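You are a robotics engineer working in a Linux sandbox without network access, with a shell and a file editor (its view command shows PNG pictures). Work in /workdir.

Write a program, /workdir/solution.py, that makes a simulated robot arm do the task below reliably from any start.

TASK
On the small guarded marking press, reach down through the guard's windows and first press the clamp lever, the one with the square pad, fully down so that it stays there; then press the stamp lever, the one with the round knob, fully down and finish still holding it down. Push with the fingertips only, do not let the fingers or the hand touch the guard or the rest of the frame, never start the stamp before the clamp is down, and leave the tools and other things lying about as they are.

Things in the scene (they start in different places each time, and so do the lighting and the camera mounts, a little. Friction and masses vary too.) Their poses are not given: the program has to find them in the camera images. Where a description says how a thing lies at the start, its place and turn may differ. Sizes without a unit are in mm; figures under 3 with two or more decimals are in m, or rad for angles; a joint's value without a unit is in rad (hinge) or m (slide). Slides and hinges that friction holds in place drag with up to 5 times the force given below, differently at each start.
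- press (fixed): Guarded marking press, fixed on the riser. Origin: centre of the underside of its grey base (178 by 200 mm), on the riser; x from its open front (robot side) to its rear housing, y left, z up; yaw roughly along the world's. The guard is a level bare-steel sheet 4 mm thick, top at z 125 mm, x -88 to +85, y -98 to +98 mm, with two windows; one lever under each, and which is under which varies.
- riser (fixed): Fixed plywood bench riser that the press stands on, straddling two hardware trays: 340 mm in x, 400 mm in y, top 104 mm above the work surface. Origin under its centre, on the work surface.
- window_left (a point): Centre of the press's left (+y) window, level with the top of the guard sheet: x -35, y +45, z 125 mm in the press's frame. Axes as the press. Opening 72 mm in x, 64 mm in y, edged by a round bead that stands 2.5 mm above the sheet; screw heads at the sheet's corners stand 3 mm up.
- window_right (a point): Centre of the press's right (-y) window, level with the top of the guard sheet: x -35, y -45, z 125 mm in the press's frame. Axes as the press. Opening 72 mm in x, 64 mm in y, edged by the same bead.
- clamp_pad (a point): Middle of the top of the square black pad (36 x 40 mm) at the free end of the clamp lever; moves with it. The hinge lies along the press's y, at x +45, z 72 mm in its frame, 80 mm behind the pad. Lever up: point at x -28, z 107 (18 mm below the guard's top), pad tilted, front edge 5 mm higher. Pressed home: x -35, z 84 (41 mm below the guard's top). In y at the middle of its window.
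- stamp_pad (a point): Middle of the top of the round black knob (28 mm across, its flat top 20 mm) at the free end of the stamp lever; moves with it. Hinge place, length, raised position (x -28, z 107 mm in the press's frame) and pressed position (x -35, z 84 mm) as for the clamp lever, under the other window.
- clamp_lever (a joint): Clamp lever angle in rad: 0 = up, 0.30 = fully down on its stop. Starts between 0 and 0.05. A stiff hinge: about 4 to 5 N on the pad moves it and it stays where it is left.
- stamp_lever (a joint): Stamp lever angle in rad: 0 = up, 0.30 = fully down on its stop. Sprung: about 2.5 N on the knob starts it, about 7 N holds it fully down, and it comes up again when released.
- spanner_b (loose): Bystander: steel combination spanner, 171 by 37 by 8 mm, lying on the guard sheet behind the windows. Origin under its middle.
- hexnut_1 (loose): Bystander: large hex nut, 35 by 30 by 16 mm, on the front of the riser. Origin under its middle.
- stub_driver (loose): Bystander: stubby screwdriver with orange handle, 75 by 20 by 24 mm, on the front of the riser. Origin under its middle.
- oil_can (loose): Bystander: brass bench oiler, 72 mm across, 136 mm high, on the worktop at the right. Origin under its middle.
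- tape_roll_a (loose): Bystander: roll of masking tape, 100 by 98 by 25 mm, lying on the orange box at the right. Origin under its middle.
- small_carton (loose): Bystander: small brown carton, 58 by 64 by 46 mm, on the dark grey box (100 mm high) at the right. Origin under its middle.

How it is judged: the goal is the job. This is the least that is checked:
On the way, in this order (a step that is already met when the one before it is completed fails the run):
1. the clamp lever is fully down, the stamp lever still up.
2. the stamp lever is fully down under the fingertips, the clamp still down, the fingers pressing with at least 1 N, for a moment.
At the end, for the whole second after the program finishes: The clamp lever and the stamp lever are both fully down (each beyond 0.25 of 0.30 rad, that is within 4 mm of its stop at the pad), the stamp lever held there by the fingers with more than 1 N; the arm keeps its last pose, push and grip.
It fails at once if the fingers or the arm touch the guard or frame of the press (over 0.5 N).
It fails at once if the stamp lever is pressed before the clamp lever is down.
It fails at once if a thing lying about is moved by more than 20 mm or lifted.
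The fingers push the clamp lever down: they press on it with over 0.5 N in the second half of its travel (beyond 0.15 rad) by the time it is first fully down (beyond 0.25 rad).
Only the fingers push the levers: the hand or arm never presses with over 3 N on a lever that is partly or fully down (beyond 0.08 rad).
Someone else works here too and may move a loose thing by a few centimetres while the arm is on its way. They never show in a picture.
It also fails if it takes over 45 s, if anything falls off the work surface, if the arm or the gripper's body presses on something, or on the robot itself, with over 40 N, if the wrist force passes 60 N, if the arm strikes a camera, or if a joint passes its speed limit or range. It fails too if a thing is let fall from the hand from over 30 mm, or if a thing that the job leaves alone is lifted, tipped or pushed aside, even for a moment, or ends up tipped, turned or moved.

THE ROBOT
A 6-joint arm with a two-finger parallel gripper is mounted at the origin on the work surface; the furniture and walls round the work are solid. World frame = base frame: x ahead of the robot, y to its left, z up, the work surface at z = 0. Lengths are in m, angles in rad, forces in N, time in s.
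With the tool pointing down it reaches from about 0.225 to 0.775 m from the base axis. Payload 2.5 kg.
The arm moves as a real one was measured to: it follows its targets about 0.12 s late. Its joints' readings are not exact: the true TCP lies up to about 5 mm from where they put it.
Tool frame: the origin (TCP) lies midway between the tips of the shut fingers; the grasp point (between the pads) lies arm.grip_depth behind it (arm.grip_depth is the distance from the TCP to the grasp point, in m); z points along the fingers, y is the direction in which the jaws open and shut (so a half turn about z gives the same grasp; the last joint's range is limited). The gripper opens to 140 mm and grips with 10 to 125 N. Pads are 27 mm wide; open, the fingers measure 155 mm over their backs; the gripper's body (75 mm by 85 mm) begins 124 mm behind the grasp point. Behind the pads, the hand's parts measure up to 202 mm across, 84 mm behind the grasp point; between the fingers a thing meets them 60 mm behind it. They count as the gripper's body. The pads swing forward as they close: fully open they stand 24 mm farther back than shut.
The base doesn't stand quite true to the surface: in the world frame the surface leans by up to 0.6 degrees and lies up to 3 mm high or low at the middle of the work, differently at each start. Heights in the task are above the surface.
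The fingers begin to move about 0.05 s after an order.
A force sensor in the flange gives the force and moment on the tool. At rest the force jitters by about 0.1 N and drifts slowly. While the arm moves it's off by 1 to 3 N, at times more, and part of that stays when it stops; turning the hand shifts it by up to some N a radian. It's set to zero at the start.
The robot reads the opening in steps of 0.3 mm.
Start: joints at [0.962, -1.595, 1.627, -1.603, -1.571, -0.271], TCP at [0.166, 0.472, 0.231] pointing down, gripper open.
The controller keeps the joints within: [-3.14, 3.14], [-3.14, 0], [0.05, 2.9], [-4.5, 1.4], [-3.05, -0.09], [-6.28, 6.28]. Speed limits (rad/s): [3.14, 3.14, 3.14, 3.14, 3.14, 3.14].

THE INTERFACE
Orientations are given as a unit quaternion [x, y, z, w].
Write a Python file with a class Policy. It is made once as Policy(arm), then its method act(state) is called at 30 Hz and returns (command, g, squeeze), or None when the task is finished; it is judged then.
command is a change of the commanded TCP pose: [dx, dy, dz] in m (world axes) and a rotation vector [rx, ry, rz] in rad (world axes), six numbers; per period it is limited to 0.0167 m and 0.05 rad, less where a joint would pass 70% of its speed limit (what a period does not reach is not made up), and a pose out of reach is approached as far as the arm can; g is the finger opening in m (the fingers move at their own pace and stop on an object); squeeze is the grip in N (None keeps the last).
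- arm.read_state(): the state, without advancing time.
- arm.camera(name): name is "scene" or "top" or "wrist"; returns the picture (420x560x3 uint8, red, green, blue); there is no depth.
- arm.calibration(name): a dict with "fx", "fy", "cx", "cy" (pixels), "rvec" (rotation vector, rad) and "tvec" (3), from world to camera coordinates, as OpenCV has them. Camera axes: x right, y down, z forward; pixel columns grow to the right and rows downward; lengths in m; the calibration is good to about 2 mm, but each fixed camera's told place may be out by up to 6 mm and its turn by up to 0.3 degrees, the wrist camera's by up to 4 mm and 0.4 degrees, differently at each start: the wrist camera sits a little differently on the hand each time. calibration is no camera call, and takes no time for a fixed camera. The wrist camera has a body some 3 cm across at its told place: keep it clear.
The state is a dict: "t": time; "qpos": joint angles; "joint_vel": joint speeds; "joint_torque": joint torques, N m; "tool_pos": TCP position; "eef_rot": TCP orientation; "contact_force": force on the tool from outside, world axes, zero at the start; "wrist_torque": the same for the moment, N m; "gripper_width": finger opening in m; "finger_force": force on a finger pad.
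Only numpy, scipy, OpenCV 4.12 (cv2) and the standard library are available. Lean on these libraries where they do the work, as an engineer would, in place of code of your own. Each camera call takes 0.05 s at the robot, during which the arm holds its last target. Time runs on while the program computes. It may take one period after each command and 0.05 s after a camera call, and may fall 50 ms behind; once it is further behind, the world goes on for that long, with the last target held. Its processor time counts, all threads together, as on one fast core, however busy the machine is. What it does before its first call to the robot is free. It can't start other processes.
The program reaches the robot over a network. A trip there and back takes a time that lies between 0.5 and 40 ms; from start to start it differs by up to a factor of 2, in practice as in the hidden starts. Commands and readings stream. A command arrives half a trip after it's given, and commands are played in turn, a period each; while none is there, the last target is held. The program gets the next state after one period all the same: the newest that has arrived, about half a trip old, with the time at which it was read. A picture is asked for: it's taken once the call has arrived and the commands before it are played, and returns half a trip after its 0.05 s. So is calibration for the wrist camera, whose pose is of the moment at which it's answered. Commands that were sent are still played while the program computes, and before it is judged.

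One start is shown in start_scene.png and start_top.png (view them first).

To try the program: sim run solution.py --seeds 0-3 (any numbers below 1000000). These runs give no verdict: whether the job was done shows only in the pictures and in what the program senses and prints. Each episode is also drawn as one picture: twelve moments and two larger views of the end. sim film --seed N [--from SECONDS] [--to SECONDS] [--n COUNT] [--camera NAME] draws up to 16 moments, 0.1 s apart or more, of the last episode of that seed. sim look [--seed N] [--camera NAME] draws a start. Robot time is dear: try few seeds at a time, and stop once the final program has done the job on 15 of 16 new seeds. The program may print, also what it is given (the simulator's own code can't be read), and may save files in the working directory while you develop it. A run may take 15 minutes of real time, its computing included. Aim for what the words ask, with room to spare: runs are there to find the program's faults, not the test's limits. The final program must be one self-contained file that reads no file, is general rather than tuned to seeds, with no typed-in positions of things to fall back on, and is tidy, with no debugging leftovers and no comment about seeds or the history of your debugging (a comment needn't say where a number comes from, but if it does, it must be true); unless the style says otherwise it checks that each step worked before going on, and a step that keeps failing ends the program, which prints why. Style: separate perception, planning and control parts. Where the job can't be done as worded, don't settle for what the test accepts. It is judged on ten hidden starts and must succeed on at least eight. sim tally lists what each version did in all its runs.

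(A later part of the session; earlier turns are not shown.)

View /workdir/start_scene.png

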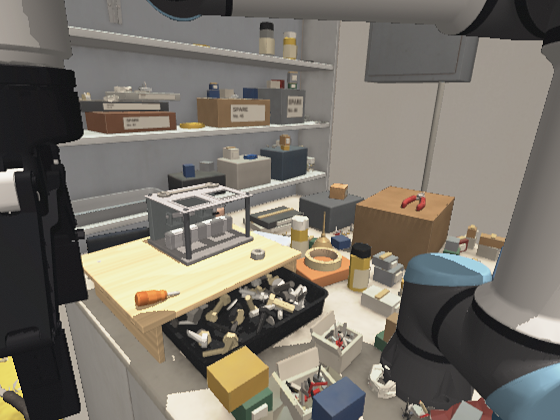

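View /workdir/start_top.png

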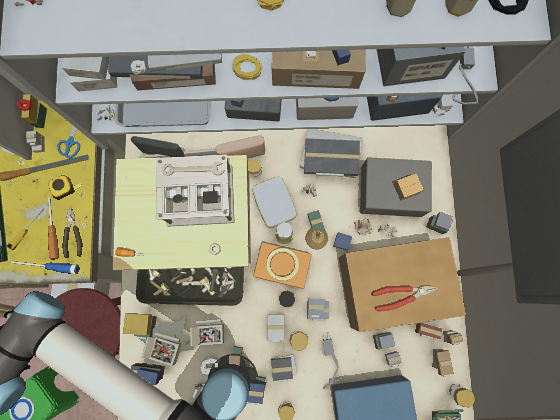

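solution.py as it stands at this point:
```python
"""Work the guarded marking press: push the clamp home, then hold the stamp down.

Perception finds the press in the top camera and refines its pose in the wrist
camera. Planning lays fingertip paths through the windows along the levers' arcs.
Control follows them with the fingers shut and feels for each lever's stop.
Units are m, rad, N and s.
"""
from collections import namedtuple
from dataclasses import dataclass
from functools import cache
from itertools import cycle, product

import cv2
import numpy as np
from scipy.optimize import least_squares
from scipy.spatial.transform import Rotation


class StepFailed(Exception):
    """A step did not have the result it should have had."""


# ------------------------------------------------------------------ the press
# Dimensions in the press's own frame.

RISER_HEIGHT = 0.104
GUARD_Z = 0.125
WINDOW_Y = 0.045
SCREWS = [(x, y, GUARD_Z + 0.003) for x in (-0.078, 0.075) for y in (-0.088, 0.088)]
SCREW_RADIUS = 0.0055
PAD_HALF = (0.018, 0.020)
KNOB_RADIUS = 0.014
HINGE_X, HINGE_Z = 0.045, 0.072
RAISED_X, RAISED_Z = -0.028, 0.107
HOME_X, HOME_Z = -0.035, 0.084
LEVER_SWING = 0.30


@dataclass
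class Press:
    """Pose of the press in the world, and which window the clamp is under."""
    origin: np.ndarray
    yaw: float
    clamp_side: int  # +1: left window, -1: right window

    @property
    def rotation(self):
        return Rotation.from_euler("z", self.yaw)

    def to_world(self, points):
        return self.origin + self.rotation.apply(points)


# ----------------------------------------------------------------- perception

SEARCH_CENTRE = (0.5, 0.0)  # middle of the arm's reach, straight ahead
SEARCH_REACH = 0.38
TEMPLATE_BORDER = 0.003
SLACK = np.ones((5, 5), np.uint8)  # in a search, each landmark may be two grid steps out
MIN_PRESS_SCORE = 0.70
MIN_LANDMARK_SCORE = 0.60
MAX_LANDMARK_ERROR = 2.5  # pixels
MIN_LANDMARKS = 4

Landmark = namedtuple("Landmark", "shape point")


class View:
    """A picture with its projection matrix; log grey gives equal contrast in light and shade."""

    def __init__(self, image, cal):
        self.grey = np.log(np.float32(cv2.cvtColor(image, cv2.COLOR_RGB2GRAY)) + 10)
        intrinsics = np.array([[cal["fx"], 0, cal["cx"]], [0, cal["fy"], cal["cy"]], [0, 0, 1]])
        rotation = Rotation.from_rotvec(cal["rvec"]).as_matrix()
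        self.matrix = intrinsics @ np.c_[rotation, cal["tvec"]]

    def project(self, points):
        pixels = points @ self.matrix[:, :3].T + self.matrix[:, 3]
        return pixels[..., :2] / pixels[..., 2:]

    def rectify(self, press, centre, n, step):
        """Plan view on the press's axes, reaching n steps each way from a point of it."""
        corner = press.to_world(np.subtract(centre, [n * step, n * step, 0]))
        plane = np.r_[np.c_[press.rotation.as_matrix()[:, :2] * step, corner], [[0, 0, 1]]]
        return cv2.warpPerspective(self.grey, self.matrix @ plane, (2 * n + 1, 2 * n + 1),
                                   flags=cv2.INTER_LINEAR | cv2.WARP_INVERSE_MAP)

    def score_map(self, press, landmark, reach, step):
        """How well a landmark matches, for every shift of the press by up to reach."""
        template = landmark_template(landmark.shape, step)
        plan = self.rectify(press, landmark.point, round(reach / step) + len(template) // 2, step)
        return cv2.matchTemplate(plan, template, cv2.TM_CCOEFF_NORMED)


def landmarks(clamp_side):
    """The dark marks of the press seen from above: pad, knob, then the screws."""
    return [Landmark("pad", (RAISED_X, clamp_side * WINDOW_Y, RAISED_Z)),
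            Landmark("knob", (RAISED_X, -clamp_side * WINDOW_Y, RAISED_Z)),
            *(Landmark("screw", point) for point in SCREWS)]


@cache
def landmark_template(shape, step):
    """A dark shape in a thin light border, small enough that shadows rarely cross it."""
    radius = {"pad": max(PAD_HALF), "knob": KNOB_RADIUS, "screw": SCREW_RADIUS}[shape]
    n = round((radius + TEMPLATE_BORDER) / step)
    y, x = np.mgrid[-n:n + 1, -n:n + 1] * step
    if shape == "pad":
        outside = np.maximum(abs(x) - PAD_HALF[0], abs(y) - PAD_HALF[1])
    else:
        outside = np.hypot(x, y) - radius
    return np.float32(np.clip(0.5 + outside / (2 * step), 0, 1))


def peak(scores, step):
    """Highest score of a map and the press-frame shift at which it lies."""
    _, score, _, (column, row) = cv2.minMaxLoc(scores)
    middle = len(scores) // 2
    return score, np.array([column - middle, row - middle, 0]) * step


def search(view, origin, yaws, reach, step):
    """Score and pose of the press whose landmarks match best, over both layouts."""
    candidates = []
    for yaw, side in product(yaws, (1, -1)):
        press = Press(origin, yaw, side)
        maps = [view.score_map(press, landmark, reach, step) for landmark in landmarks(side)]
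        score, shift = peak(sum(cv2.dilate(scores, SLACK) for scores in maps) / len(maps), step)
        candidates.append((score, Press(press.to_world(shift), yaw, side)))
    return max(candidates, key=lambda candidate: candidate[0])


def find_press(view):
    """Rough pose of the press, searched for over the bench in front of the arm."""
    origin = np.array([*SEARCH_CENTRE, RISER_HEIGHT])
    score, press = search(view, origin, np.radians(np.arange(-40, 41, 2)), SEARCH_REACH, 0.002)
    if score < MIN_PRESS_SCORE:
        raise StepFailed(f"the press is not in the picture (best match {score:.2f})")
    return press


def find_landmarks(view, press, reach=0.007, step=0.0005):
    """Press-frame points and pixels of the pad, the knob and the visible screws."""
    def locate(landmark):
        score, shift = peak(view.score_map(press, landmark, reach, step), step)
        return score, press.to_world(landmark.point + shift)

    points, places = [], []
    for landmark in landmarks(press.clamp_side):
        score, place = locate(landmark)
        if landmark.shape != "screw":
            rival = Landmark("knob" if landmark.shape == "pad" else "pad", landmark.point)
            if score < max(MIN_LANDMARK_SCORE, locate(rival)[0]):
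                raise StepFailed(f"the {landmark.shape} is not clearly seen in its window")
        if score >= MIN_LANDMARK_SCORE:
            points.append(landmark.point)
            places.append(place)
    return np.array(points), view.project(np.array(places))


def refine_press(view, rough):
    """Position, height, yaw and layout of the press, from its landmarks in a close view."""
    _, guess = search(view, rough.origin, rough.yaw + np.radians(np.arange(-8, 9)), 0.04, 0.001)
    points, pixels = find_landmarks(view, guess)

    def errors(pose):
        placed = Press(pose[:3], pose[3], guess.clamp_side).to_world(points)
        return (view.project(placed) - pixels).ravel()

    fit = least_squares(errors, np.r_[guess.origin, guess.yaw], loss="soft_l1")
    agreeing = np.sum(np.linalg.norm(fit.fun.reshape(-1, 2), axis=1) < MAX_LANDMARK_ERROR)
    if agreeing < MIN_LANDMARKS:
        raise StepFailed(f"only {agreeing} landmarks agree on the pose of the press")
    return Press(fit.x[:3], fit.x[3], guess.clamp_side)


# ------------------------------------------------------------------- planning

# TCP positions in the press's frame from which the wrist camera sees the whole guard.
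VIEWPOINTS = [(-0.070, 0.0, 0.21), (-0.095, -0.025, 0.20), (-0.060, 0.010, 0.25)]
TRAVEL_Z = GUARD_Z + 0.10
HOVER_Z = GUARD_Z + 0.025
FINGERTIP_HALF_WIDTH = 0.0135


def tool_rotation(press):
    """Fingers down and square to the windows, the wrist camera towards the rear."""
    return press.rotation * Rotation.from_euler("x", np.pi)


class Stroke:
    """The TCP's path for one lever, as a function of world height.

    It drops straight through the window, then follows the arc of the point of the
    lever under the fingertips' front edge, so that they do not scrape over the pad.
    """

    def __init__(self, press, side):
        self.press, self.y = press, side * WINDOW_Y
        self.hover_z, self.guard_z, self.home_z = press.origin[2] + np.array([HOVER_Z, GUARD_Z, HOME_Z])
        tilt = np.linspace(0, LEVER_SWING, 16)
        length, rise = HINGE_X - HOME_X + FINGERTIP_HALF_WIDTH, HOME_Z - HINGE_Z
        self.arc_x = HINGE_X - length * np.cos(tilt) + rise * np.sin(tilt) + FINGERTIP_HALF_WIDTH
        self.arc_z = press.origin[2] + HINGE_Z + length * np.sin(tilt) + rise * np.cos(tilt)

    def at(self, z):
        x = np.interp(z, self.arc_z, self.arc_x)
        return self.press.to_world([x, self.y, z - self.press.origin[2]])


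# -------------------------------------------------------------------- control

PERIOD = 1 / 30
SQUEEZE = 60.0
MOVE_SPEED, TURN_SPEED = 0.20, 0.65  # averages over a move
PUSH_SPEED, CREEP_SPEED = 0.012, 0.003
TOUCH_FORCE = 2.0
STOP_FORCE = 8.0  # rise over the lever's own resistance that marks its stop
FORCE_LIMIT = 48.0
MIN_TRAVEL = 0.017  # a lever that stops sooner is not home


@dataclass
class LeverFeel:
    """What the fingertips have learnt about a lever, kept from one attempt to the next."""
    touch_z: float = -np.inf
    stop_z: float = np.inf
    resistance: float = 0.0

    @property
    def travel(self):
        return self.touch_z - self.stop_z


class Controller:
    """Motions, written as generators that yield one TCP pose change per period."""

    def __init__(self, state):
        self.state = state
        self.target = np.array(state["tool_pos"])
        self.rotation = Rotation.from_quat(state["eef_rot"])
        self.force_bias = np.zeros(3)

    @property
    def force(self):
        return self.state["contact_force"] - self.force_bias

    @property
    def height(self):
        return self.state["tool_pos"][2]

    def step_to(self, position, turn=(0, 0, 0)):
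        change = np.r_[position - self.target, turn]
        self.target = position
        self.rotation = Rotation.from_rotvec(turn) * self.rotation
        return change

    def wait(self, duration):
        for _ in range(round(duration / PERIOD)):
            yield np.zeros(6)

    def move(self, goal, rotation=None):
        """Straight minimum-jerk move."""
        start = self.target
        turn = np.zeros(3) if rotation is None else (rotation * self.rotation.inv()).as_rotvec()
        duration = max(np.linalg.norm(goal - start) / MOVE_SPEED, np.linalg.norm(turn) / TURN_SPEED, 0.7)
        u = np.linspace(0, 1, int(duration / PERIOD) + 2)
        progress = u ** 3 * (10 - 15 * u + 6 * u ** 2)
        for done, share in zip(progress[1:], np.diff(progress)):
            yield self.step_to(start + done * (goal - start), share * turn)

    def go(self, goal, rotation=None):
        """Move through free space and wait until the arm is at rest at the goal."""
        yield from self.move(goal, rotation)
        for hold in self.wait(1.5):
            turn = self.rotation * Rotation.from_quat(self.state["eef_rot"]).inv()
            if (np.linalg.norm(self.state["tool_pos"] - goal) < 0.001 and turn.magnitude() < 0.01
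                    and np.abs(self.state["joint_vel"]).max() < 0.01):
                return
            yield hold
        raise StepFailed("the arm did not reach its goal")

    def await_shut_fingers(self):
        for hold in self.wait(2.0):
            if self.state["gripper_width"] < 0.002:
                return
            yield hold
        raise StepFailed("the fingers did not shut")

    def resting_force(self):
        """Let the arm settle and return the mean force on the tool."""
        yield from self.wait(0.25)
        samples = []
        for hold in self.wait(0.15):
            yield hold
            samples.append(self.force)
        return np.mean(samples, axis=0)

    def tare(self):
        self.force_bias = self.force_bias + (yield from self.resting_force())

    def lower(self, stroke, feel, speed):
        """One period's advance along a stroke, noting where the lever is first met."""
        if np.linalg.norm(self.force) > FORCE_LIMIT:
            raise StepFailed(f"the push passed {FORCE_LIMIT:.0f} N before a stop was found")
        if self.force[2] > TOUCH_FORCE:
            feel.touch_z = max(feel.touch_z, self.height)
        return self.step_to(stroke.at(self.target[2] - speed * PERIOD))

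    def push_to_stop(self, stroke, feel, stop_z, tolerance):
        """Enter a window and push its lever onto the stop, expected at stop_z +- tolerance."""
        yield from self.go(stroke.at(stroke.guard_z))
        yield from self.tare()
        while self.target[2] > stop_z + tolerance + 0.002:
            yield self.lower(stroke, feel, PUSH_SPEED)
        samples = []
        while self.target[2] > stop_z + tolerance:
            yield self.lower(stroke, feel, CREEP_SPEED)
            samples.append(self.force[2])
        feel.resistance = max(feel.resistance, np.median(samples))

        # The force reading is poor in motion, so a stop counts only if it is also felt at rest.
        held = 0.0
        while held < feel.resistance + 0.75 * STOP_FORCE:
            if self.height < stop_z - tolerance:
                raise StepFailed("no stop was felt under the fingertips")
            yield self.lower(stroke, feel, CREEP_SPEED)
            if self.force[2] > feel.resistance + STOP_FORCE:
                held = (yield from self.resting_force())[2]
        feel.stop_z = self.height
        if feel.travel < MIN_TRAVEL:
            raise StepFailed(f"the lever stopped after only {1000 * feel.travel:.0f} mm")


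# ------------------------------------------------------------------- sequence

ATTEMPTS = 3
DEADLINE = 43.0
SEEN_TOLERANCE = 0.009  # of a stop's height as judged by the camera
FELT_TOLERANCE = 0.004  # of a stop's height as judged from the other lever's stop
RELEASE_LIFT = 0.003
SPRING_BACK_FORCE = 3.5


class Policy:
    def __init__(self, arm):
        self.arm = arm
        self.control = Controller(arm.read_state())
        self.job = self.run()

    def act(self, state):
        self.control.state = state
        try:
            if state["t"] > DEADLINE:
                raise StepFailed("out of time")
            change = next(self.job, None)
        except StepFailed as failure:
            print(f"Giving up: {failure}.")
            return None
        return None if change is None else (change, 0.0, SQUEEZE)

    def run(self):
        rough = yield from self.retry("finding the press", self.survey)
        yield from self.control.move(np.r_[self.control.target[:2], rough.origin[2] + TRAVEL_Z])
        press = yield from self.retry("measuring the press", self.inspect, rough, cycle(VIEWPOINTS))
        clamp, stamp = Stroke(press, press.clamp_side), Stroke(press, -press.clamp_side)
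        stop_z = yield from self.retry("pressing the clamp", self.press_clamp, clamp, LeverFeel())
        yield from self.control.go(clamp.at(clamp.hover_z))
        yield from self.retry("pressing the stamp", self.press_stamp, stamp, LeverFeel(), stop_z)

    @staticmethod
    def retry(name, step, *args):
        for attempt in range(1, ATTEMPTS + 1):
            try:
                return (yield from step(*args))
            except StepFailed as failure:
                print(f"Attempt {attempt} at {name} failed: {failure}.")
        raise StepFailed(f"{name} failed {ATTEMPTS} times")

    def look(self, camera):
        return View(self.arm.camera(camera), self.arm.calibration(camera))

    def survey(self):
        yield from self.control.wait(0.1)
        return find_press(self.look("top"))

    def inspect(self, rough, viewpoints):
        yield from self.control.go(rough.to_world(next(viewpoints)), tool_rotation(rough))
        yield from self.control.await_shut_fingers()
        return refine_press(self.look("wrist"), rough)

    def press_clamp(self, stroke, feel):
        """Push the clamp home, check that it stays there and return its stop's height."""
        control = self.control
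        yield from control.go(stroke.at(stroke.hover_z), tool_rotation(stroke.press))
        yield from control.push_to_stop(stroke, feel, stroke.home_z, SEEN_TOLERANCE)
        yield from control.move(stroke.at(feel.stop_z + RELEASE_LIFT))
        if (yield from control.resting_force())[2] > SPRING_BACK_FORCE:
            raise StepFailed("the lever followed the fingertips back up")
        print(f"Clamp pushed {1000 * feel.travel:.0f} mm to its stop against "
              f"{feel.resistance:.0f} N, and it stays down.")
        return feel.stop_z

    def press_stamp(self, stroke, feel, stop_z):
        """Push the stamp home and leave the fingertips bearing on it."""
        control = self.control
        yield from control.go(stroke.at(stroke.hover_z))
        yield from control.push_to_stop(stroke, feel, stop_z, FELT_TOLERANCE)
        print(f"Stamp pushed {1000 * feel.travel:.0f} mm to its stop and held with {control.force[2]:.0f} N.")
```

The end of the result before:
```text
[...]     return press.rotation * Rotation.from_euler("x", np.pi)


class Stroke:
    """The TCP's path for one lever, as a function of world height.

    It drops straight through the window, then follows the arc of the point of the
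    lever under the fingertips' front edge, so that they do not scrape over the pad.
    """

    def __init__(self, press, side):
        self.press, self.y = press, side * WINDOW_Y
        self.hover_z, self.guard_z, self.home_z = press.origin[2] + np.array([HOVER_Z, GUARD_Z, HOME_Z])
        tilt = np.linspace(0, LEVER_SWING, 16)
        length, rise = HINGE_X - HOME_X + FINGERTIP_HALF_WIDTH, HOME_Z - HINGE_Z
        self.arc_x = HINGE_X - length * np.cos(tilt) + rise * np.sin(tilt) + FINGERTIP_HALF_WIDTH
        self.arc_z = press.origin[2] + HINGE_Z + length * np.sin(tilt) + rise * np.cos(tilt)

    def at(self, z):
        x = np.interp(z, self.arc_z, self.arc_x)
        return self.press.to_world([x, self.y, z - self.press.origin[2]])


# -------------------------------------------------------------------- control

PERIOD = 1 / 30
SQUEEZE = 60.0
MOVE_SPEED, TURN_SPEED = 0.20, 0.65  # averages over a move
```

```bash
cd /workdir; python3 - <<'E'
s=open('solution.py').read()
s=s.replace("SEEN_TOLERANCE = 0.009","SEEN_TOLERANCE = 0.012")
s=s.replace("FINGERTIP_HALF_WIDTH = 0.0135\n","""FINGERTIP_HALF_WIDTH = 0.0135
AIM_FORWARD = 0.002  # aiming in front of a pad's middle leaves more room at the window's rear edge
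ARC_LEAD = 0.06  # the arc starts early, in case the lever is higher than it looks
""")
s=s.replace("np.linspace(0, LEVER_SWING, 16)","np.linspace(0, LEVER_SWING + ARC_LEAD, 19)").replace("HINGE_X - HOME_X + FINGERTIP_HALF_WIDTH,","HINGE_X - HOME_X + AIM_FORWARD + FINGERTIP_HALF_WIDTH,")
open('solution.py','w').write(s)
E
sim run solution.py --seeds 200-203
```

```text
seed 200: ran (24.62 s, 1.55 s of it while the program computed)
  peaks (forces smoothed over 0.04 s; joint_speed as a share of its limit): {'wrist_N': 20.5, 'joint_speed': 0.26}
  printed:
    Clamp pushed 23 mm to its stop against 10 N, and it stays down.
    Stamp pushed 25 mm to its stop and held with 15 N.
seed 201: ran (24.62 s, 1.52 s of it while the program computed)
  peaks (forces smoothed over 0.04 s; joint_speed as a share of its limit): {'wrist_N': 17.84, 'joint_speed': 0.25}
  printed:
    Clamp pushed 27 mm to its stop against 6 N, and it stays down.
    Stamp pushed 25 mm to its stop and held with 15 N.
seed 202: ran (24.51 s, 1.5 s of it while the program computed)
  peaks (forces smoothed over 0.04 s; joint_speed as a share of its limit): {'wrist_N': 18.53, 'joint_speed': 0.27}
  printed:
    Clamp pushed 26 mm to its stop against 7 N, and it stays down.
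    Stamp pushed 23 mm to its stop and held with 15 N.
seed 203: ran (23.75 s, 1.57 s of it while the program computed)
  peaks (forces smoothed over 0.04 s; joint_speed as a share of its limit): {'wrist_N': 19.88, 'joint_speed': 0.22}
  printed:
    Clamp pushed 23 mm to its stop against 9 N, and it stays down.
    Stamp pushed 20 mm to its stop and held with 15 N.
seed 200 drawn, picture: /workdir/pics/film_20_200.png
seed 201 drawn, picture: /workdir/pics/film_20_201.png
seed 202 drawn, picture: /workdir/pics/film_20_202.png
seed 203 drawn, picture: /workdir/pics/film_20_203.png
4 run
```

View /workdir/pics/film_20_203.png

```bash
cd /workdir; p=$(sim film --seed 203 --from 5 --to 23.7 --n 16 --camera wrist | awk '{print $2}'); cp $p dev/f.png
```

View /workdir/dev/f.png

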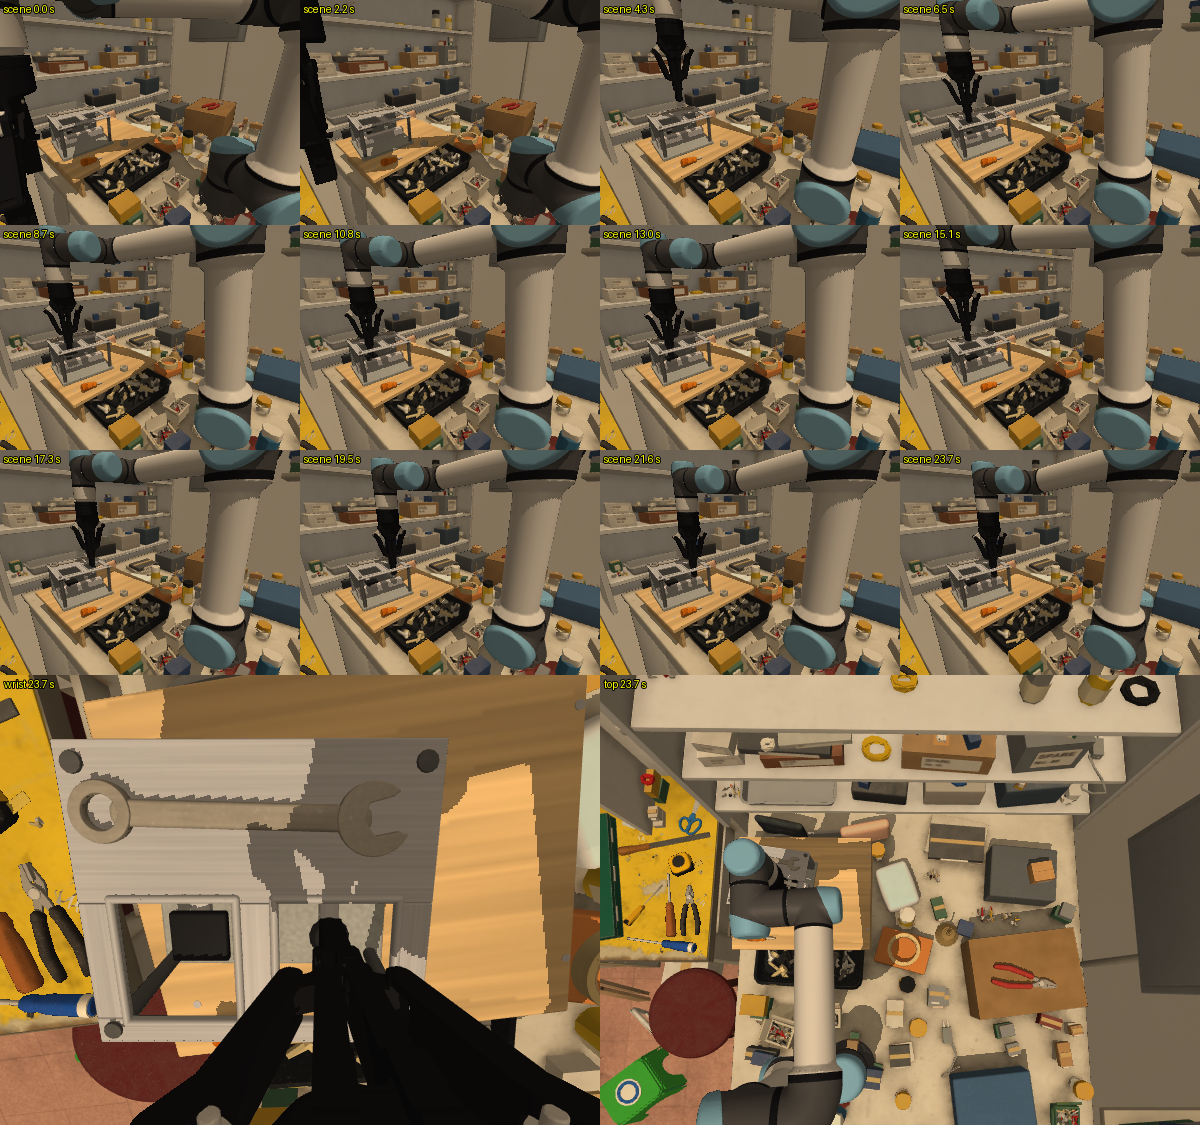

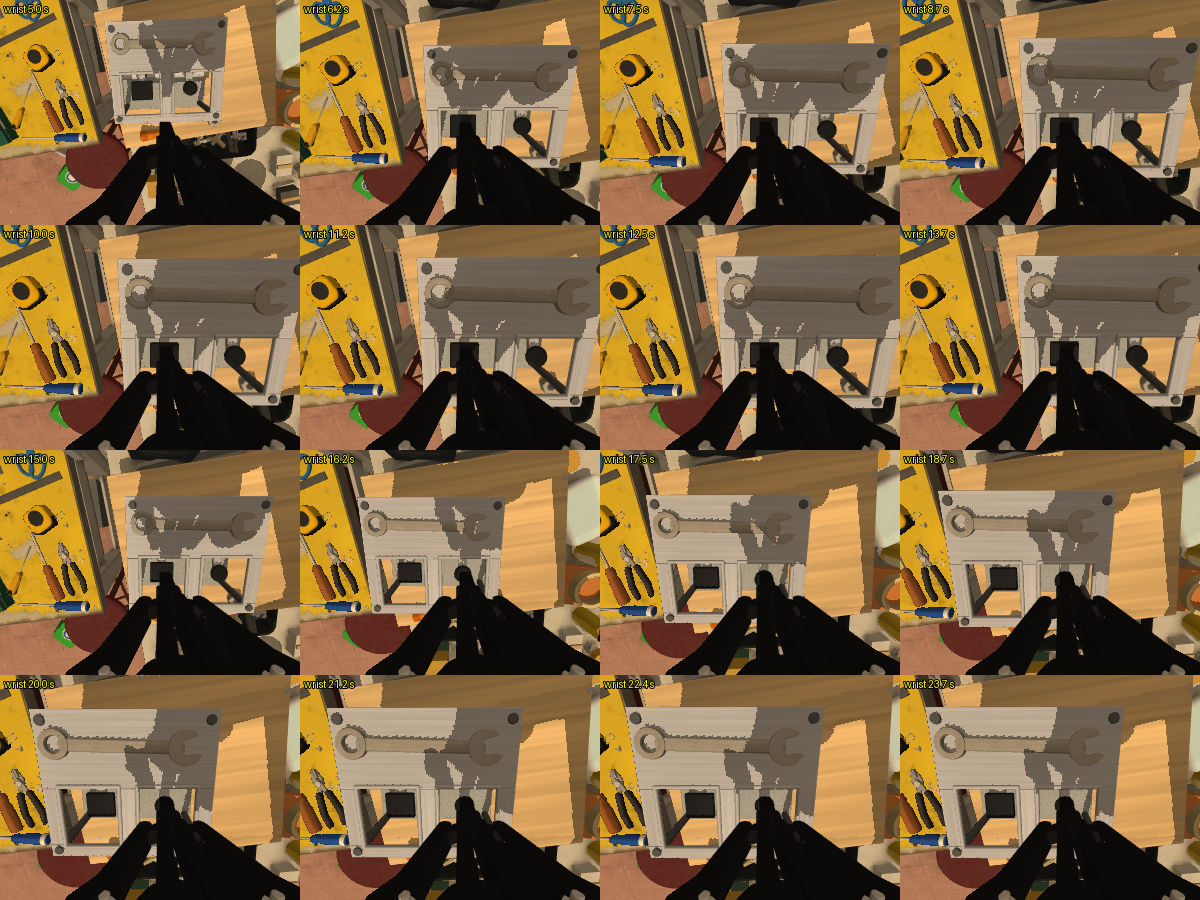

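```bash
cd /workdir; sim run solution.py --seeds 204-209 | grep -v drawn
```

```text
seed 204: ran (25.31 s, 1.6 s of it while the program computed)
  peaks (forces smoothed over 0.04 s; joint_speed as a share of its limit): {'wrist_N': 20.75, 'joint_speed': 0.28}
  printed:
    Clamp pushed 27 mm to its stop against 9 N, and it stays down.
    Stamp pushed 25 mm to its stop and held with 15 N.
seed 205: ran (25.72 s, 1.68 s of it while the program computed)
  peaks (forces smoothed over 0.04 s; joint_speed as a share of its limit): {'wrist_N': 18.52, 'joint_speed': 0.26}
  printed:
    Clamp pushed 23 mm to its stop against 5 N, and it stays down.
    Stamp pushed 25 mm to its stop and held with 17 N.
seed 206: ran (24.92 s, 1.61 s of it while the program computed)
  peaks (forces smoothed over 0.04 s; joint_speed as a share of its limit): {'wrist_N': 14.89, 'joint_speed': 0.29}
  printed:
    Clamp pushed 26 mm to its stop against 4 N, and it stays down.
    Stamp pushed 21 mm to its stop and held with 15 N.
seed 207: ran (25.38 s, 1.61 s of it while the program computed)
  peaks (forces smoothed over 0.04 s; joint_speed as a share of its limit): {'wrist_N': 23.26, 'joint_speed': 0.29}
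  printed:
    Clamp pushed 24 mm to its stop against 11 N, and it stays down.
    Stamp pushed 25 mm to its stop and held with 15 N.
seed 208: ran (25.43 s, 1.52 s of it while the program computed)
  peaks (forces smoothed over 0.04 s; joint_speed as a share of its limit): {'wrist_N': 19.8, 'joint_speed': 0.27}
  printed:
    Clamp pushed 26 mm to its stop against 7 N, and it stays down.
    Stamp pushed 26 mm to its stop and held with 16 N.
seed 209: ran (26.07 s, 1.47 s of it while the program computed)
  peaks (forces smoothed over 0.04 s; joint_speed as a share of its limit): {'wrist_N': 22.73, 'joint_speed': 0.21}
  printed:
    Clamp pushed 26 mm to its stop against 11 N, and it stays down.
    Stamp pushed 24 mm to its stop and held with 16 N.
6 run
```

```bash
cd /workdir; sim run solution.py --seeds 210-215 | grep -v drawn; sim tally; python3 -c "
import cv2,glob,numpy as np
ims=[];sc=[]
for s in range(200,216):
    f=cv2.imread(glob.glob(f'pics/film_*_{s}.png')[0])
    i=f[700:1070,60:560].copy();cv2.putText(i,str(s),(5,22),0,.7,(0,0,255),2);ims.append(i)
    sc.append(np.hstack([f[70:225,20:260],f[520:675,920:1160]]))
g=lambda a:np.vstack([np.hstack(a[i:i+4]) for i in range(0,16,4)])
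cv2.imwrite('dev/w.png',g(ims));cv2.imwrite('dev/m.png',g(sc))"
```

View /workdir/dev/w.png

View /workdir/dev/m.png

```text
seed 210: ran (25.27 s, 1.62 s of it while the program computed)
  peaks (forces smoothed over 0.04 s; joint_speed as a share of its limit): {'wrist_N': 19.93, 'joint_speed': 0.28}
  printed:
    Clamp pushed 24 mm to its stop against 9 N, and it stays down.
    Stamp pushed 25 mm to its stop and held with 16 N.
seed 211: ran (25.41 s, 1.53 s of it while the program computed)
  peaks (forces smoothed over 0.04 s; joint_speed as a share of its limit): {'wrist_N': 21.63, 'joint_speed': 0.29}
  printed:
    Clamp pushed 24 mm to its stop against 10 N, and it stays down.
    Stamp pushed 23 mm to its stop and held with 15 N.
seed 212: ran (25.43 s, 1.56 s of it while the program computed)
  peaks (forces smoothed over 0.04 s; joint_speed as a share of its limit): {'wrist_N': 18.31, 'joint_speed': 0.26}
  printed:
    Clamp pushed 26 mm to its stop against 6 N, and it stays down.
    Stamp pushed 23 mm to its stop and held with 15 N.
seed 213: ran (25.37 s, 1.46 s of it while the program computed)
  peaks (forces smoothed over 0.04 s; joint_speed as a share of its limit): {'wrist_N': 17.98, 'joint_speed': 0.27}
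  printed:
    Clamp pushed 26 mm to its stop against 7 N, and it stays down.
    Stamp pushed 26 mm to its stop and held with 16 N.
seed 214: ran (24.82 s, 1.61 s of it while the program computed)
  peaks (forces smoothed over 0.04 s; joint_speed as a share of its limit): {'wrist_N': 22.04, 'joint_speed': 0.3}
  printed:
    Clamp pushed 24 mm to its stop against 10 N, and it stays down.
    Stamp pushed 22 mm to its stop and held with 15 N.
seed 215: ran (24.46 s, 1.62 s of it while the program computed)
  peaks (forces smoothed over 0.04 s; joint_speed as a share of its limit): {'wrist_N': 20.31, 'joint_speed': 0.28}
  printed:
    Clamp pushed 25 mm to its stop against 9 N, and it stays down.
    Stamp pushed 25 mm to its stop and held with 15 N.
6 run
version 1, dev/probe.py: 1 runs, on seeds 0; peak wrist force 0 N, highest fall 0 mm, largest shift of a thing to be left alone 0 mm
version 2, dev/probe2.py: 3 runs, on seeds 1-2,6; peak wrist force 1 N, highest fall 0 mm, largest shift of a thing to be left alone 0 mm
version 3, dev/log.py: 2 runs, on seeds 1-2; peak wrist force 22 N, highest fall 0 mm, largest shift of a thing to be left alone 0 mm
version 4, dev/log.py: 5 runs, on seeds 10-14; peak wrist force 24 N, highest fall 0 mm, largest shift of a thing to be left alone 0 mm
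version 5, dev/log.py: 5 runs, on seeds 100-104; peak wrist force 24 N, highest fall 0 mm, largest shift of a thing to be left alone 0 mm
version 6, solution.py as it stands: 16 runs, on seeds 200-215; peak wrist force 23 N, highest fall 0 mm, largest shift of a thing to be left alone 0 mm
```

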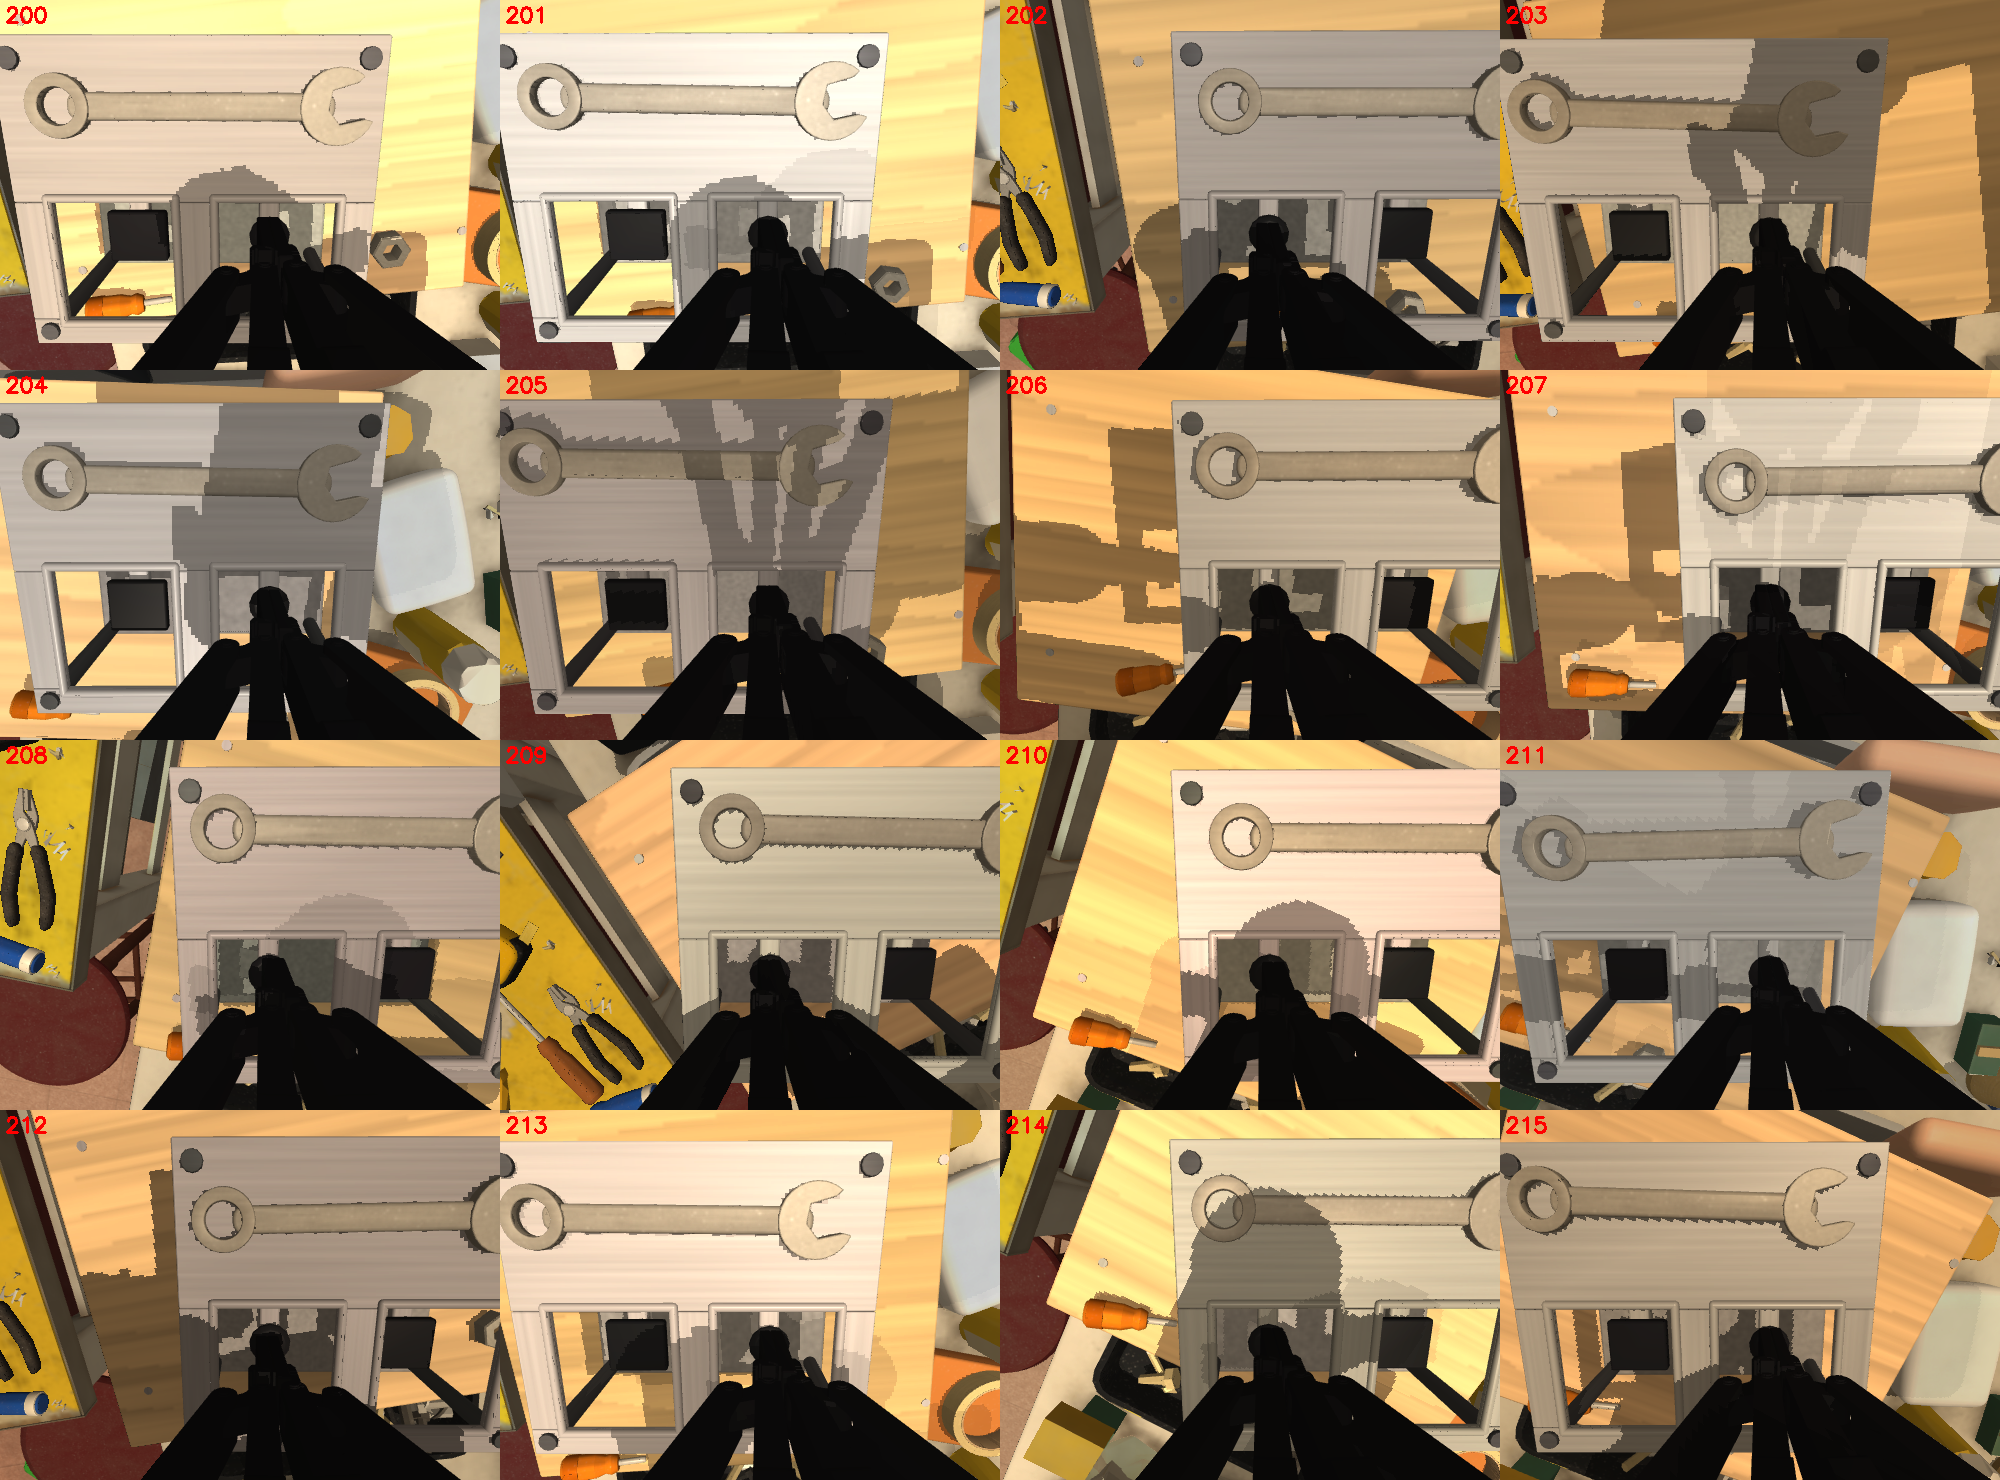

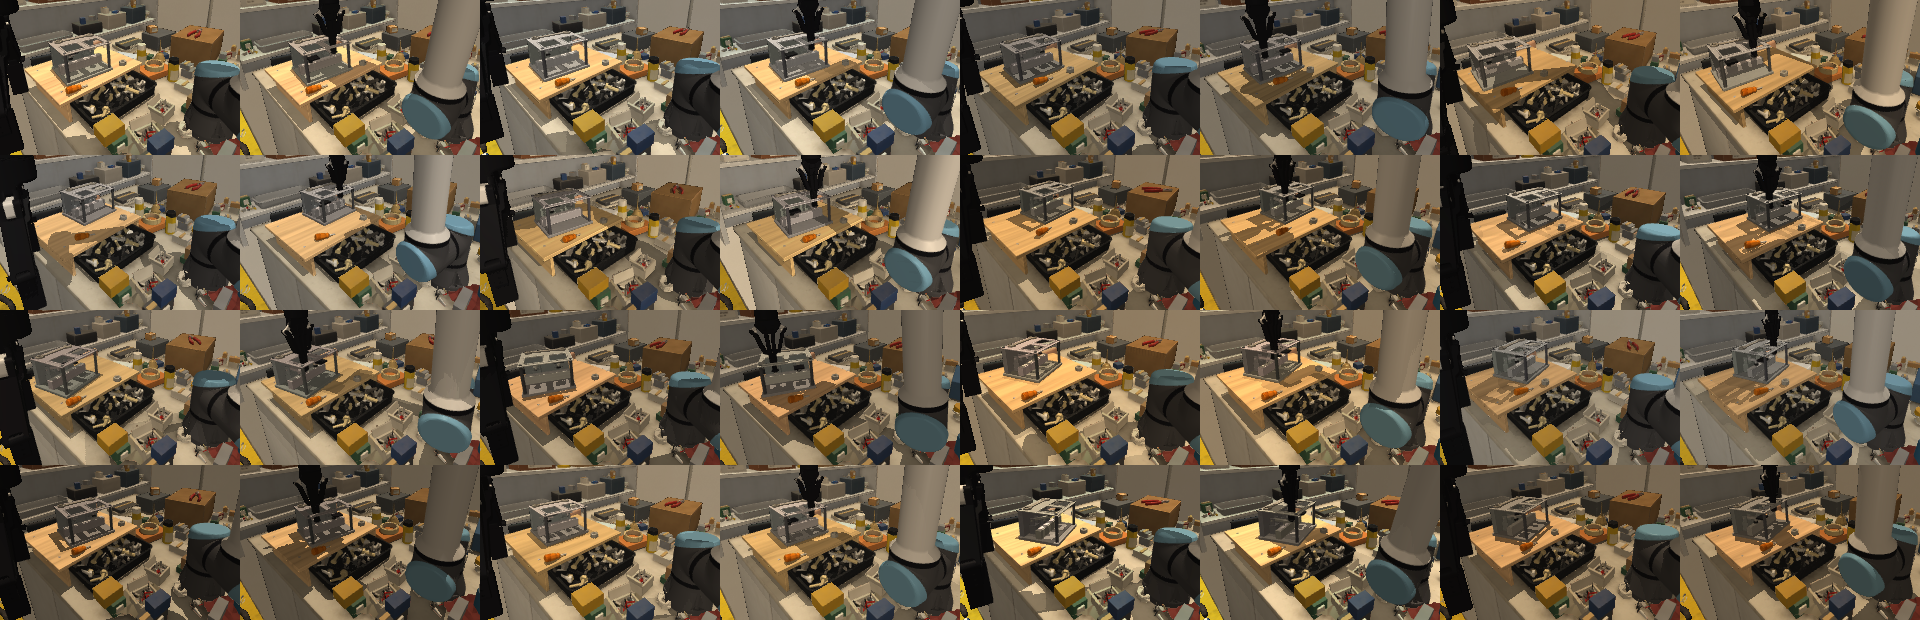

